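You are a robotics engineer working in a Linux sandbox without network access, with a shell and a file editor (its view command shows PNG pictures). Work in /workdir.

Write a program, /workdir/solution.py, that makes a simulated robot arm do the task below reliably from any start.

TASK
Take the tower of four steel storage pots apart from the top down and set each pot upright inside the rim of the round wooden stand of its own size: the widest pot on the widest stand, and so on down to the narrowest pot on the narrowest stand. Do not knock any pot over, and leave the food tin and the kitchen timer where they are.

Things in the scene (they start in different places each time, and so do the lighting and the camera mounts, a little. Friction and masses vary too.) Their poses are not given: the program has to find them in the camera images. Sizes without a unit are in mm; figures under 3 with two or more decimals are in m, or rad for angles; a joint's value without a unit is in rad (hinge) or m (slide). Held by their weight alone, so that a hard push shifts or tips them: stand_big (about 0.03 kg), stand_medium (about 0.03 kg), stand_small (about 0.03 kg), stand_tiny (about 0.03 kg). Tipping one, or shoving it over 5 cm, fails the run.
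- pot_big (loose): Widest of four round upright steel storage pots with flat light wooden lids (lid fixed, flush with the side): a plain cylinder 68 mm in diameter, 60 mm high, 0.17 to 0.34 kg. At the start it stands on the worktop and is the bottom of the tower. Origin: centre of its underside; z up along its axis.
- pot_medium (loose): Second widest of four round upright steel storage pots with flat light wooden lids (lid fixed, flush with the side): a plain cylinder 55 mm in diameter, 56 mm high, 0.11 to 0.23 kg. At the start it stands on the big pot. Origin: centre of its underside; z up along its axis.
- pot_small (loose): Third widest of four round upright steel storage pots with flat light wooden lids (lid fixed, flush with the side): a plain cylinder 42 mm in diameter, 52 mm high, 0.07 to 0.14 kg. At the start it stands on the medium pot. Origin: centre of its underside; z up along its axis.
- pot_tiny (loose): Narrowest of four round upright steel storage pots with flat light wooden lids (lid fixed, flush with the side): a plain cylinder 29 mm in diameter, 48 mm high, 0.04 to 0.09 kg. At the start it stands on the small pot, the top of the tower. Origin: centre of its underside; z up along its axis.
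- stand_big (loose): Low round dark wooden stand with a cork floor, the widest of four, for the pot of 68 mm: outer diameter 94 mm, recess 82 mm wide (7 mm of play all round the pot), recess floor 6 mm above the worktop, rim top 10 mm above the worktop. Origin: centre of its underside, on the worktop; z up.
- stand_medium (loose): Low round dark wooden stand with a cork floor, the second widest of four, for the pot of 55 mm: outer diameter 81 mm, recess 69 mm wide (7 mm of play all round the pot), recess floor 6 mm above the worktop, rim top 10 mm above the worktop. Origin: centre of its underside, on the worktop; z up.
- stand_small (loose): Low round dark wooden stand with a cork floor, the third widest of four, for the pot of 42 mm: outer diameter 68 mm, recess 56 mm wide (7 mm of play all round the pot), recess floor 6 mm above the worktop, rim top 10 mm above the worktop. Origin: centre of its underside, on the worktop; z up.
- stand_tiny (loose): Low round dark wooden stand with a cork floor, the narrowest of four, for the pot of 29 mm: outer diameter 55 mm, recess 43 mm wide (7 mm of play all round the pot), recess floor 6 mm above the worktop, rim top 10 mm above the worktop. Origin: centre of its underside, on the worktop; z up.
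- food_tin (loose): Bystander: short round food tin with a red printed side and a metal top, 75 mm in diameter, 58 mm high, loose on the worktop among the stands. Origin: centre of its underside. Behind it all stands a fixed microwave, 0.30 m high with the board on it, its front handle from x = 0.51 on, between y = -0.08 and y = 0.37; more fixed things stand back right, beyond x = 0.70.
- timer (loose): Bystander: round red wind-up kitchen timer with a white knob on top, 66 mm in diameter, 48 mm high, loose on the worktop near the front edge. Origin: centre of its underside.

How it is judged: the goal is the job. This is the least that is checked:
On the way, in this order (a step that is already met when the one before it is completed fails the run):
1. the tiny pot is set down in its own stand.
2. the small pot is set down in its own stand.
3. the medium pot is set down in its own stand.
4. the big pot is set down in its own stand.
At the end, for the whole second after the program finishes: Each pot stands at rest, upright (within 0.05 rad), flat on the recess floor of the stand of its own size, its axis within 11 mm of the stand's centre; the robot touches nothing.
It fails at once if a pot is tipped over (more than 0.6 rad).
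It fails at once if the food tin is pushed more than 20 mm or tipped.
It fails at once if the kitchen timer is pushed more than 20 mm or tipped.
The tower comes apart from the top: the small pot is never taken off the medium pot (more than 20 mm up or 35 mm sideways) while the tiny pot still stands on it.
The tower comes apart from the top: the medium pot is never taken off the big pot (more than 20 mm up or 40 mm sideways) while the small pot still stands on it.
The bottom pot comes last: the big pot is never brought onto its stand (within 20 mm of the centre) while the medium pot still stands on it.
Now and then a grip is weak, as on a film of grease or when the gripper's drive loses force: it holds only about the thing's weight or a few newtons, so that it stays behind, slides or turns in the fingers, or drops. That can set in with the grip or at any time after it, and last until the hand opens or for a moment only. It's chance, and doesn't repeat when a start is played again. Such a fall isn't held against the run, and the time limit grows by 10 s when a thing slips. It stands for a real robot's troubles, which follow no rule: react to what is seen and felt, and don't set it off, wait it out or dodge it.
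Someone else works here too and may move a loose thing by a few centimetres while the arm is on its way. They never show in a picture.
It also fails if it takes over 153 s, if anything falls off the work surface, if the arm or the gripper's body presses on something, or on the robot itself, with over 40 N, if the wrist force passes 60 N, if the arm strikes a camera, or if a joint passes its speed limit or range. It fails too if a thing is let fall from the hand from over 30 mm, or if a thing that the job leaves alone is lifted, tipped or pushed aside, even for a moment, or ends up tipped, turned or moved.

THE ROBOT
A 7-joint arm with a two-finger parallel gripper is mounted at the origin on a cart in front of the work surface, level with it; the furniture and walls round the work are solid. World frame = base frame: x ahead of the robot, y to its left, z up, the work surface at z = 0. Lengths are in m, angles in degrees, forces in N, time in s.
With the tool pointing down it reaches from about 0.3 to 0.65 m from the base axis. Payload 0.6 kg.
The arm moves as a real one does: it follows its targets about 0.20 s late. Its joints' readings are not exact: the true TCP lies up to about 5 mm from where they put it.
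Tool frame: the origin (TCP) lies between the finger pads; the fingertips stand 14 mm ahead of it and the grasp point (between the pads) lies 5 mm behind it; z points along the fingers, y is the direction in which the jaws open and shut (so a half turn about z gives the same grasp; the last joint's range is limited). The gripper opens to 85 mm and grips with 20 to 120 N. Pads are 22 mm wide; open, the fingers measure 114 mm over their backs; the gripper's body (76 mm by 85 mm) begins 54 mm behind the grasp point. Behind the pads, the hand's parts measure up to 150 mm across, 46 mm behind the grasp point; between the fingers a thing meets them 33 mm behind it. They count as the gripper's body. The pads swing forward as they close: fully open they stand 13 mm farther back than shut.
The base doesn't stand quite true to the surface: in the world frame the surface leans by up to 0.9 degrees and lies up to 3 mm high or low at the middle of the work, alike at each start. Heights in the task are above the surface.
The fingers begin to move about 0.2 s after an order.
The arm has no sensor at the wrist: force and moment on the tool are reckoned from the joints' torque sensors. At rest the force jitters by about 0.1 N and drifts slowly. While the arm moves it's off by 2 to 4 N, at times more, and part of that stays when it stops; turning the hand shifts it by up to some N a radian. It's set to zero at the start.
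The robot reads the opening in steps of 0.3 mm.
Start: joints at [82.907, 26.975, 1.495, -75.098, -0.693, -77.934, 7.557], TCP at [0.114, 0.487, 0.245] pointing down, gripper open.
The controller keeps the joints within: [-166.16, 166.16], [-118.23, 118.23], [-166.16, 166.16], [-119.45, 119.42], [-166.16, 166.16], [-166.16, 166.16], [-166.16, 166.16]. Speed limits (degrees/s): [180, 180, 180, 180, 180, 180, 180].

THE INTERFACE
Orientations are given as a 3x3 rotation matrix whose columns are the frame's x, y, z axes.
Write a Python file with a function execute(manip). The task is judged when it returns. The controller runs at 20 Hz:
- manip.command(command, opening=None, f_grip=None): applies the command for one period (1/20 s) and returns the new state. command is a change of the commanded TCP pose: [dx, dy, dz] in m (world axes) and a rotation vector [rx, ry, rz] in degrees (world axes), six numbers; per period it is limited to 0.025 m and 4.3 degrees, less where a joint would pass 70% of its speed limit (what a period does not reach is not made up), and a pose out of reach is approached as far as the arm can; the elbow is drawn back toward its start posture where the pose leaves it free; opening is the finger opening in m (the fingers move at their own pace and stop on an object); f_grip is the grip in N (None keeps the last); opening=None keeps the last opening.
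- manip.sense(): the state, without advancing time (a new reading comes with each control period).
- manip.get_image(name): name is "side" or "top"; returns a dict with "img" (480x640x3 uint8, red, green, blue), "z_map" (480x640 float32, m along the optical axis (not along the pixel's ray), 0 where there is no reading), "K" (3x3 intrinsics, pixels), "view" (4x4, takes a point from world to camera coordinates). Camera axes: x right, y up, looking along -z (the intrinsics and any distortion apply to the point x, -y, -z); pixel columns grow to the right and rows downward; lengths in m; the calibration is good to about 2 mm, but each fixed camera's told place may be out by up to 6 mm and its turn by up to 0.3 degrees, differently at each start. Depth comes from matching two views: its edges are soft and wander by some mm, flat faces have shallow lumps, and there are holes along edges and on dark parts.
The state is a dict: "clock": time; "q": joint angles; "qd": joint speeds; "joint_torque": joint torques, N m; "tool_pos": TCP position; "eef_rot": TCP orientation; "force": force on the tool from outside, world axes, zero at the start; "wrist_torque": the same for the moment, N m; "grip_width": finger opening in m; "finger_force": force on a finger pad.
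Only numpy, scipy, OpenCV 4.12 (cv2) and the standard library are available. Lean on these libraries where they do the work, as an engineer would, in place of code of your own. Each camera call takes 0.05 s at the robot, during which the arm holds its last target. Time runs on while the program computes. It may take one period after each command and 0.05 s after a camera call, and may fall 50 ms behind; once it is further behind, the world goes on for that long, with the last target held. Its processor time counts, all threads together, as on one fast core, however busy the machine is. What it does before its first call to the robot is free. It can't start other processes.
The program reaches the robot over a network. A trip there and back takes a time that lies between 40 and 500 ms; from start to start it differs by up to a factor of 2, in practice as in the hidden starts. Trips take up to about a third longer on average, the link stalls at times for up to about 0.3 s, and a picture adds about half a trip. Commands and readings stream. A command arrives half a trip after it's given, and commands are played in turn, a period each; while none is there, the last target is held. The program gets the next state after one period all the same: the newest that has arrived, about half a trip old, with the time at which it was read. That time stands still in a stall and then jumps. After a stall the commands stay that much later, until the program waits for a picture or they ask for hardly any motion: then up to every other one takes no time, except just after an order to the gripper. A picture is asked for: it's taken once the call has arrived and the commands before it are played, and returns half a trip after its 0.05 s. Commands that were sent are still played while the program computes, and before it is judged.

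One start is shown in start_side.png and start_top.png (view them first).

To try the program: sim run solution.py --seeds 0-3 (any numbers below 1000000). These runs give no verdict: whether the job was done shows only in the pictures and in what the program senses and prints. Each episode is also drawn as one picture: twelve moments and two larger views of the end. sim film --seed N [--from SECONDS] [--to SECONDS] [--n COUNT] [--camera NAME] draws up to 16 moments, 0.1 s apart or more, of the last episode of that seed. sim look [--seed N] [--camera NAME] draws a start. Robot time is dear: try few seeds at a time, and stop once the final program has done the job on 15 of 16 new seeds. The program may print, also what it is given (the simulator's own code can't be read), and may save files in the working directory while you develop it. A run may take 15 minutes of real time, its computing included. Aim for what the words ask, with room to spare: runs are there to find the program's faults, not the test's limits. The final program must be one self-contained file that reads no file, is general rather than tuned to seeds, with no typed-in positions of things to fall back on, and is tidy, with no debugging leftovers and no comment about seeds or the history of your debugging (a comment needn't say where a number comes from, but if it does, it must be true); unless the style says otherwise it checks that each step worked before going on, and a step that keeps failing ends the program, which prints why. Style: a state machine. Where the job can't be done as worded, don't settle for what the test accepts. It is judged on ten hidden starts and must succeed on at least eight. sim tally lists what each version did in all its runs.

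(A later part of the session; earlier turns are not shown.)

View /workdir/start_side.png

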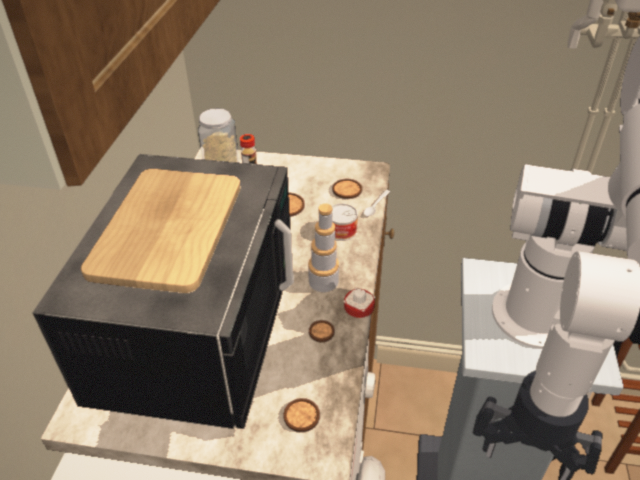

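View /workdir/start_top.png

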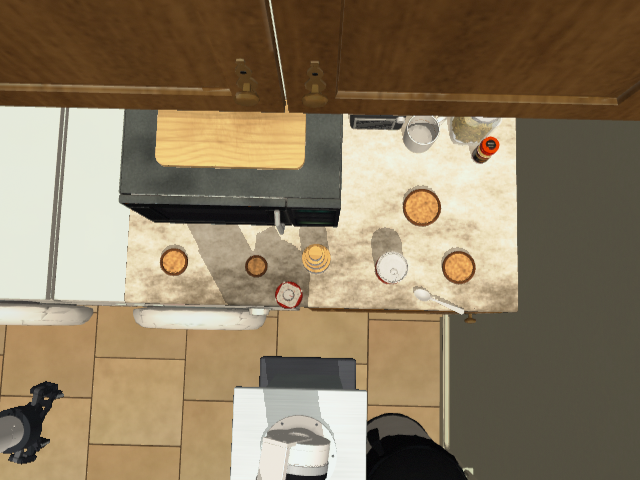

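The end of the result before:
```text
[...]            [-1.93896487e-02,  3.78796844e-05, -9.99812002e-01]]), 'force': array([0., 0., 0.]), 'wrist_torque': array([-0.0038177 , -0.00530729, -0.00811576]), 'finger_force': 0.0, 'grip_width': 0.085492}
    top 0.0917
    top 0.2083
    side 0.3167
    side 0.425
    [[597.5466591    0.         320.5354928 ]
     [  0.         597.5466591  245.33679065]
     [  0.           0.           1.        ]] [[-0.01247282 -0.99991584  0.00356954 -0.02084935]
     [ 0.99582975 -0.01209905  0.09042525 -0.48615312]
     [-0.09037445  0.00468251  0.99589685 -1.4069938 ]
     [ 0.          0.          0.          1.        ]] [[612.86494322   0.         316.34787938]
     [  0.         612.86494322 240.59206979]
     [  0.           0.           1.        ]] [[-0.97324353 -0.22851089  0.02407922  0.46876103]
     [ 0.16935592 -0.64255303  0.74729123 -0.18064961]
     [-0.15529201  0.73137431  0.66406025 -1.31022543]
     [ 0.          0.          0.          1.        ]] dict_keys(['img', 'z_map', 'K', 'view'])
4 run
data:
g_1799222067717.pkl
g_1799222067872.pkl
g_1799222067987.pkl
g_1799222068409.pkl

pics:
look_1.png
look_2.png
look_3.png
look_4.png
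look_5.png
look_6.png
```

```bash
cd /workdir; python3 -c "
import cv2,numpy as np
ims=[cv2.imread(f'pics/look_{i}.png') for i in range(1,7)]
print(ims[0].shape)
cv2.imwrite('pics/m.png',np.vstack(ims[:3]));cv2.imwrite('pics/m2.png',np.vstack(ims[3:]))"
```

View /workdir/pics/m.png

View /workdir/pics/m2.png

```text
(480, 640, 3)
```

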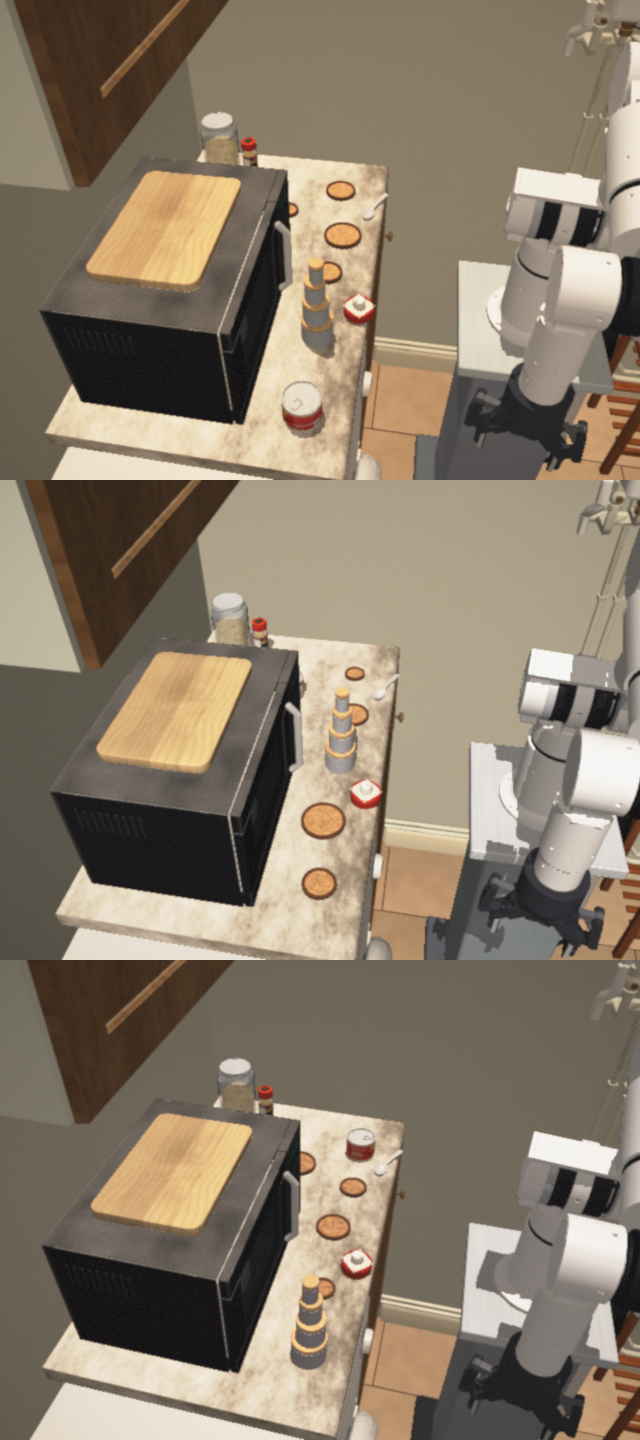

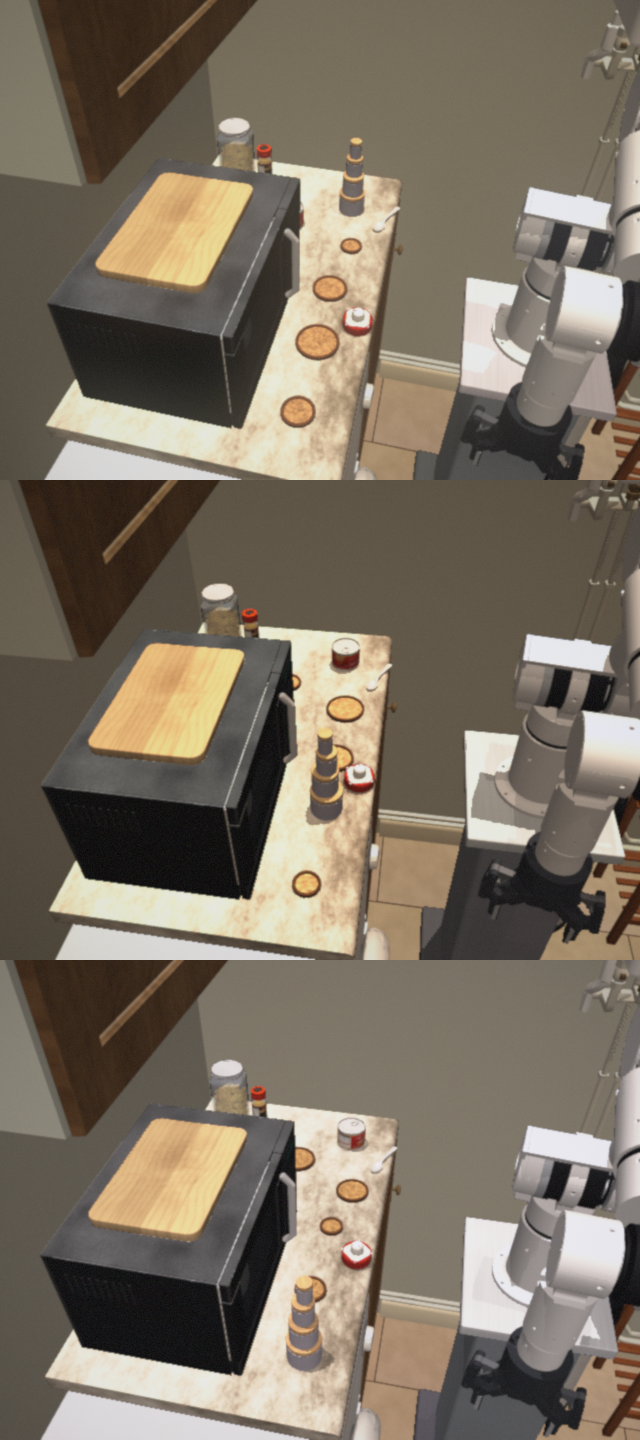

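```bash
cd /workdir; cat > u.py <<'E'
import numpy as np, cv2, pickle, glob
def cloud(im):
    K=im['K'];z=im['z_map'].astype(float);v,u=np.mgrid[:480,:640]
    P=np.stack([(u-K[0,2])/K[0,0]*z,-(v-K[1,2])/K[1,1]*z,-z],-1)
    T=np.linalg.inv(im['view']);W=P@T[:3,:3].T+T[:3,3];W[z==0]=np.nan
    return W
E
python3 -c "
from u import *
for i,f in enumerate(sorted(glob.glob('data/g_*'))):
  d=pickle.load(open(f,'rb'))
  rows=[]
  for n,(a,b,c,e) in (('top',(170,330,120,520)),('side',(130,450,200,400))):
    im=d[n][0];W=cloud(im);print(n,np.linalg.inv(im['view'])[:3,3], np.nanstd(W[a:b,c:e,2]-cloud(d[n][1])[a:b,c:e,2]))
    h=np.nan_to_num((W[...,2]+.01)/.25*255,nan=0).clip(0,255).astype('u1');h=cv2.applyColorMap(h,cv2.COLORMAP_TURBO);h[im['z_map']==0]=255
    h2=np.nan_to_num((W[...,2]+.02)/.04*255,nan=0).clip(0,255).astype('u1');h2=cv2.applyColorMap(h2,cv2.COLORMAP_TURBO);h2[im['z_map']==0]=255
    L=[x[a:b,c:e] for x in (im['img'][...,::-1],h,h2)]
    o=np.vstack(L) if n=='top' else np.hstack(L)
    cv2.imwrite(f'pics/{n}{i}.png',cv2.resize(o,None,fx=3,fy=3,interpolation=cv2.INTER_NEAREST))
"
```

View /workdir/pics/top0.png

View /workdir/pics/side0.png

View /workdir/pics/top3.png

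```text
top [ 0.34146814 -0.01967798  1.45036255] 0.007567937773856546
side [0.30639838 0.95178591 0.99702361] 0.005912839948056064
top [ 0.35514487 -0.01236462  1.42141504] 0.008191814865536953
side [0.30132801 0.95687435 1.0019085 ] 0.006010412300409033
top [ 0.3567094  -0.02014132  1.44525563] 0.008369265381349264
side [0.28334518 0.94930526 0.9937791 ] 0.005376642047433464
top [ 0.35537653 -0.00164156  1.42582016] 0.007292541333637292
side [0.28370456 0.95171348 0.97877429] 0.005732025858582166
```

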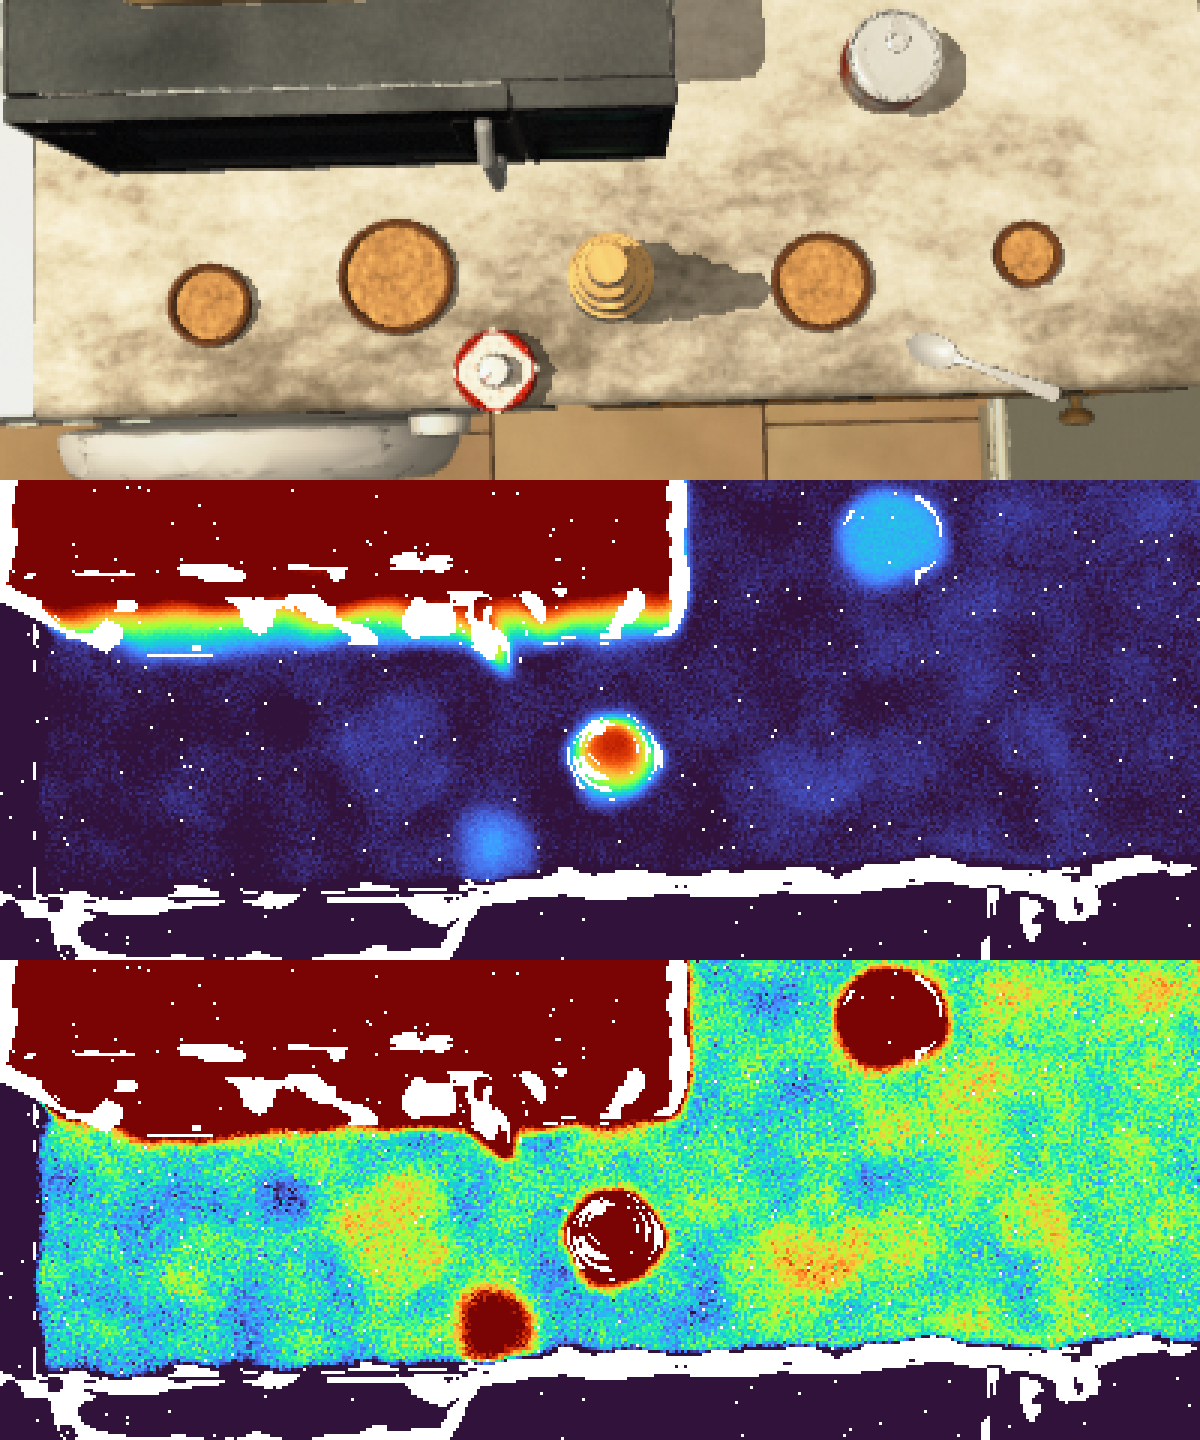

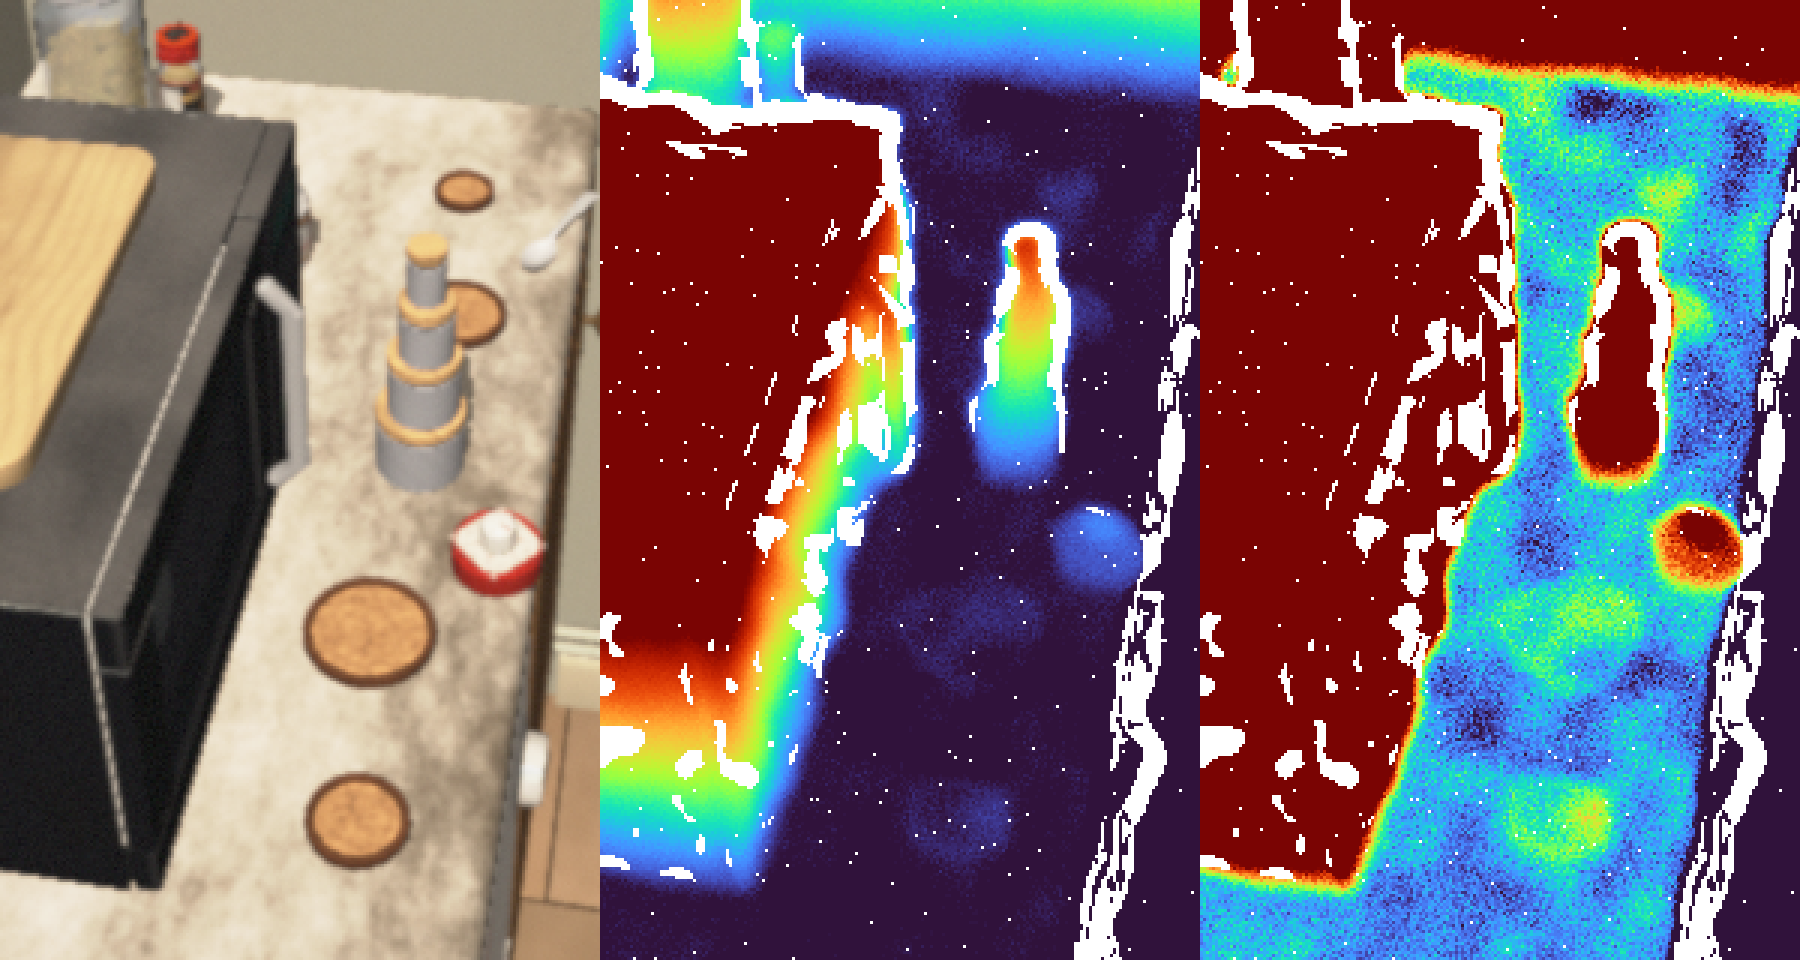

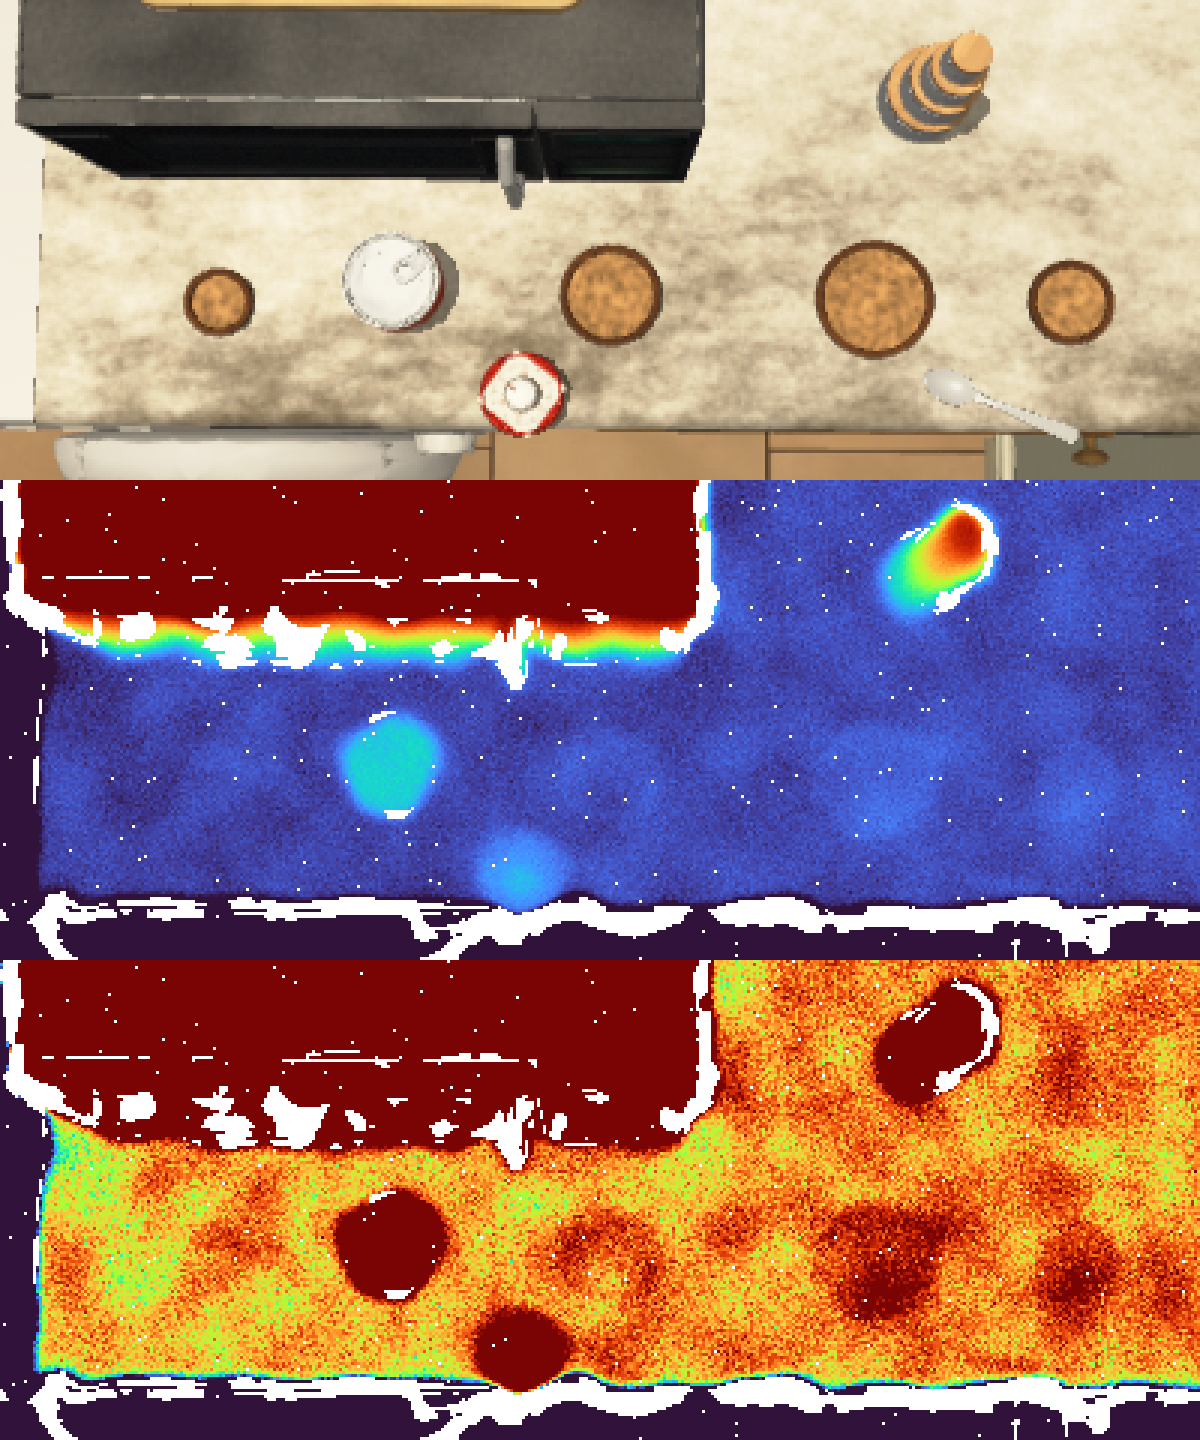

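```bash
cd /workdir; python3 -c "
from u import *
d=pickle.load(open(sorted(glob.glob('data/g_*'))[0],'rb'))
P=np.vstack([cloud(d[n][0]).reshape(-1,3) for n in ('top','side')]);C=np.vstack([d[n][0]['img'].reshape(-1,3) for n in ('top','side')])
ok=np.isfinite(P[:,0]);P=P[ok];C=C[ok]
def plot(a,b,ra,rb,sel):
  o=np.full((int((rb[1]-rb[0])*600),int((ra[1]-ra[0])*600),3),255,'u1')
  u=((P[:,a]-ra[0])*600).astype(int);v=((rb[1]-P[:,b])*600).astype(int);m=sel&(u>=0)&(v>=0)&(u<o.shape[1])&(v<o.shape[0])
  o[v[m],u[m]]=C[m][:,::-1]//2
  for t in np.arange(-1,1.5,.1):
    x=int((t-ra[0])*600);y=int((rb[1]-t)*600)
    cv2.line(o,(x,0),(x,2000),(255,200,200));cv2.line(o,(0,y),(2000,y),(255,200,200))
    cv2.putText(o,'%.1f'%t,(x,12),0,.4,(0,0,255));cv2.putText(o,'%.1f'%t,(0,y),0,.4,(0,0,255))
  return o
A=plot(0,2,(-.2,1),(-.2,1.2),abs(P[:,1])<.6);B=plot(0,1,(-.2,1),(-.7,.7),(P[:,2]>-.03)&(P[:,2]<.45))
cv2.imwrite('pics/m.png',np.hstack([A,B[:A.shape[0]]]) if B.shape[0]>=A.shape[0] else np.hstack([A[:B.shape[0]],B]))
"
cat > exp1.py <<'E'
import numpy as np, time, pickle
from scipy.spatial.transform import Rotation as Ro
def execute(manip):
    s=manip.sense(); log=[]; shots=[]
    P=np.array([0.114,0.487,0.245]); R=Ro.from_matrix(s['eef_rot'])
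    def step(c,o=None):
        s=manip.command(c,opening=o); log.append((P.copy(),s)); return s
    def go(p,r,o=None,v=.25):
        nonlocal P,R
        d=np.array(p)-P; w=(r*R.inv()).as_rotvec(degrees=True)
        n=int(max(np.linalg.norm(d)/v,np.linalg.norm(w)/45,.3)*20*1.5)
        u=np.linspace(0,1,n+1);u=u*u*(3-2*u)
        for k in np.diff(u):
            P=P+d*k; step(np.r_[d*k,w*k],o)
        R=r
        for k in range(20): s=step(np.zeros(6))
        print(np.round(p,3),np.round((s['tool_pos']-P)*1000,1),np.round((Ro.from_matrix(s['eef_rot'])*r.inv()).as_rotvec(degrees=True),2),np.round(s['q']),np.round(s['force'],1),s['clock'],s['grip_width'],s['finger_force'])
        shots.append((s,manip.get_image('top'),manip.get_image('side')))
    down=Ro.from_matrix(np.diag([-1,1,-1.]))
    d2=Ro.from_matrix(np.diag([1,-1,-1.]))
    ez=lambda a,ax='z':Ro.from_euler(ax,a,degrees=True)
    go(P,R)
    go([.25,.42,.3],d2)
    go([.40,.33,.3],d2)
    go([.40,.33,.12],d2,0.)
    go([.40,.33,.12],ez(25,'x').inv()*d2)
    go([.40,.33,.12],ez(25,'x').inv()*ez(90)*d2)
    go([.40,.33,.12],ez(90)*d2,.085)
    go([.40,.33,.32],d2)
    go([.40,0,.32],d2)
    go([.40,-.33,.32],d2)
    go([.42,-.33,.12],d2,0.)
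    go([.42,-.33,.12],ez(25,'x')*d2)
    go([.42,-.27,.12],d2,.085)
    go([.52,-.3,.15],d2,.085)
    pickle.dump((log,shots),open('data/e1.pkl','wb'))
E
sim look --seed 2 --camera top
```

View /workdir/pics/m.png

```text
picture: /workdir/pics/look_7.png
```

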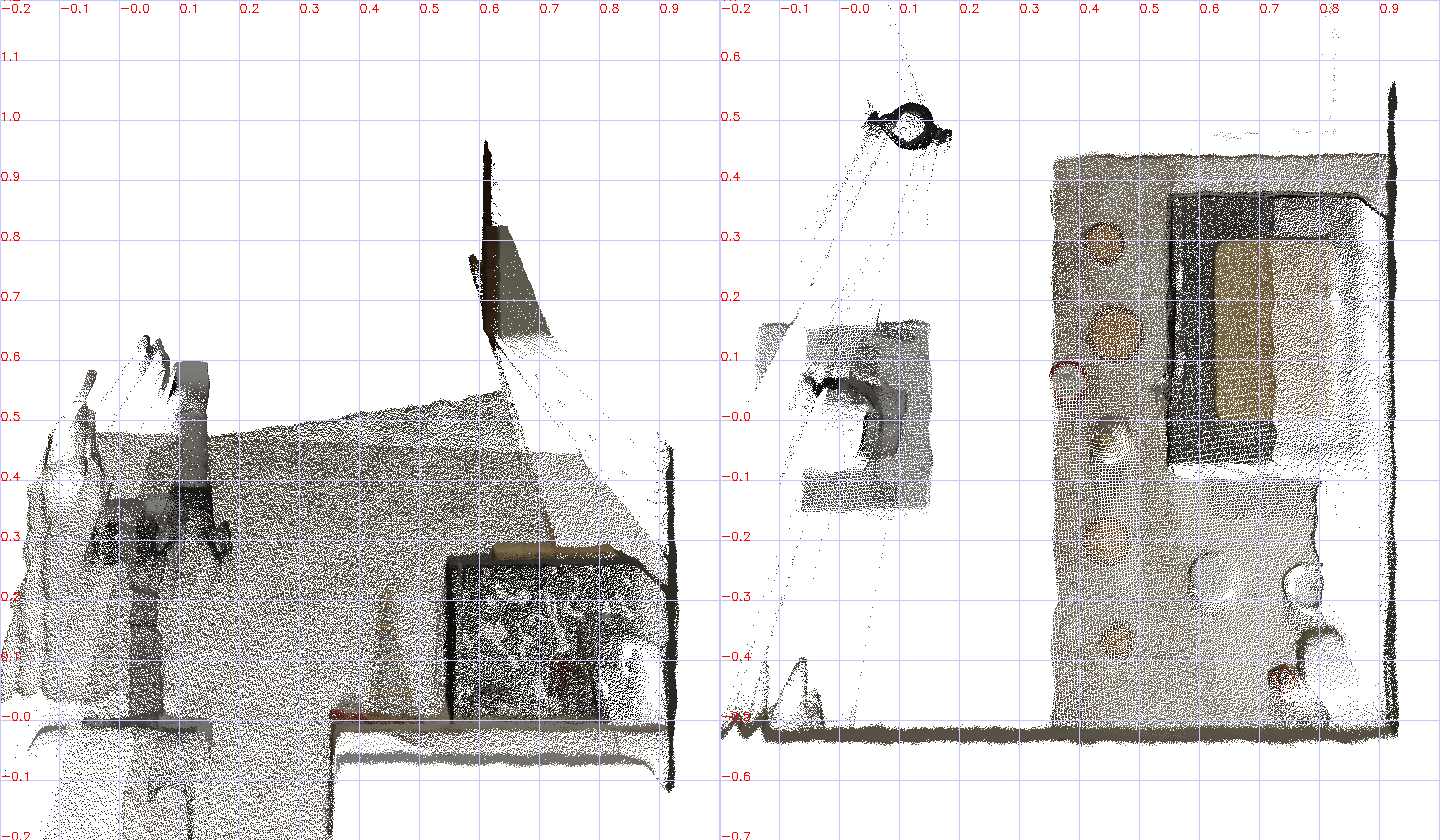

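```bash
cd /workdir; python3 - <<'E'
s=open('exp1.py').read()
s=s.replace("go([.42,-.33,.12],ez(25,'x')*d2)","go([.42,-.25,.12],ez(20,'x')*d2)")
open('exp1.py','w').write(s)
E
sim run exp1.py --seeds 2; python3 -c "
from u import *
log,sh=pickle.load(open('data/e1.pkl','rb'))
def proj(im,p):
  c=im['view'][:3,:3]@p+im['view'][:3,3];K=im['K'];return np.array([K[0,0]*c[0]/-c[2]+K[0,2],K[1,1]*-c[1]/-c[2]+K[1,2]])
for j,n in ((1,'t'),(2,'s')):
  T=[]
  for x in sh[2:]:
    s=x[0];im=x[j];c=proj(im,s['tool_pos']);c0=np.round(c).astype(int)
    t=cv2.getRectSubPix(im['img'][...,::-1].copy(),(111,111),tuple(c0.astype(float)));t=cv2.resize(t,None,fx=4,fy=4,interpolation=cv2.INTER_CUBIC)
    cv2.circle(t,tuple(((c-c0+55.5)*4).astype(int)),3,(0,255,0),-1);T.append(t)
  cv2.imwrite(f'pics/m{n}.png',np.vstack([np.hstack(T[i:i+4]) for i in (0,4,8)]))
"
```

View /workdir/pics/mt.png

View /workdir/pics/ms.png

```text
seed 2: ran (39.13 s, 0.08 s of it while the program computed)
  peaks (forces smoothed over 0.04 s; joint_speed as a share of its limit): {'wrist_N': 1.03, 'joint_speed': 0.29}; upsets: ['stand_tiny was moved 19 mm at 30.3 s']
  printed:
    [0.114 0.487 0.245] [-1.7 -3.6 -7.7] [ 0.03 -0.01 -0.01] [ 83.  28.   2. -76.  -1. -78.   8.] [ 0.7 -0.8  1.6] 1.4167 0.085492 0.0
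    [0.25 0.42 0.3 ] [-0.2 -0.4  0.3] [-0.05 -1.09 -0.08] [ 71.  26.  -7. -68.   2. -86.  65.] [-0.5 -1.2  0.3] 5.2583 0.085492 0.0
    [0.4  0.33 0.3 ] [-0.1 -0.   0.3] [ 0.   -1.11 -0.07] [ 48.  29.  -2. -63.   0. -88.  46.] [-3.5 -0.2 -0. ] 7.5417 0.085492 0.0
    [0.4  0.33 0.12] [-0.2 -0.1  0.1] [-0.   -1.09 -0.09] [ 48.  37.  -2. -83.   1. -59.  46.] [-2.  -1.5  1.1] 9.8833 0.0 0.0
    [0.4  0.33 0.12] [-0.1  0.2  0.3] [ 0.03 -1.06  0.42] [ 55.  52.   0. -62. -15. -86.  59.] [-0.3 -1.9  1.5] 11.975 0.0 0.0
    [0.4  0.33 0.12] [-0.2 -0.1  0.3] [ 1.1  -0.02 -0.08] [ 50.  49.  10. -66. -20. -87. -27.] [-0.3  0.8  1.4] 16.2667 0.0 0.0
    [0.4  0.33 0.12] [-0.3 -0.3  0.5] [ 1.11  0.   -0.08] [ 43.  35.   5. -86.  -2. -59. -42.] [0.5 1.1 1.8] 18.3583 0.084854 0.0
    [0.4  0.33 0.32] [-0.3 -0.3  0.4] [-0.02 -1.08 -0.09] [ 48.  29.  -3. -59.   0. -91.  46.] [-1.3 -3.2 -1.3] 22.6 0.084854 0.0
    [0.4  0.   0.32] [-0.1 -0.   0.3] [ 0.01 -1.11 -0.07] [ 18.  13. -11. -83.   2. -84.   7.] [-1.7 -0.9  0.5] 25.8417 0.084854 0.0
    [ 0.4  -0.33  0.32] [-0.3  0.   0.4] [ 0.03 -1.08 -0.08] [-32.  29.  -3. -59.   2. -91. -34.] [ 0.2 -1.5  0.4] 29.1 0.084854 0.0
    [ 0.42 -0.33  0.12] [-0.2 -0.  -0.3] [ 0.04 -1.06 -0.09] [-31.  38.  -1. -80.   2. -61. -33.] [-0.4 -0.8 -0.2] 31.5917 0.0 0.0
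    [ 0.42 -0.25  0.12] [0.6 0.  0.4] [ 0.05 -1.1  -0.49] [-40.  40.   9. -76.  12. -75. -37.] [-2.9 -2.2 -1. ] 33.5333 0.0 0.0
    [ 0.42 -0.27  0.12] [-0.1 -0.2  0.3] [ 0.01 -1.11 -0.09] [-25.  34.  -1. -88.   1. -57. -27.] [-1.2 -1.5 -0.4] 35.475 0.084854 0.0
    [ 0.52 -0.3   0.15] [-0.1 -0.1  0.3] [ 0.01 -1.11 -0.09] [-27.  44.   6. -62.  -4. -73. -22.] [-1.5  0.3  0. ] 37.4167 0.084854 0.0
seed 2 drawn, picture: /workdir/pics/film_5_2.png
1 run
```

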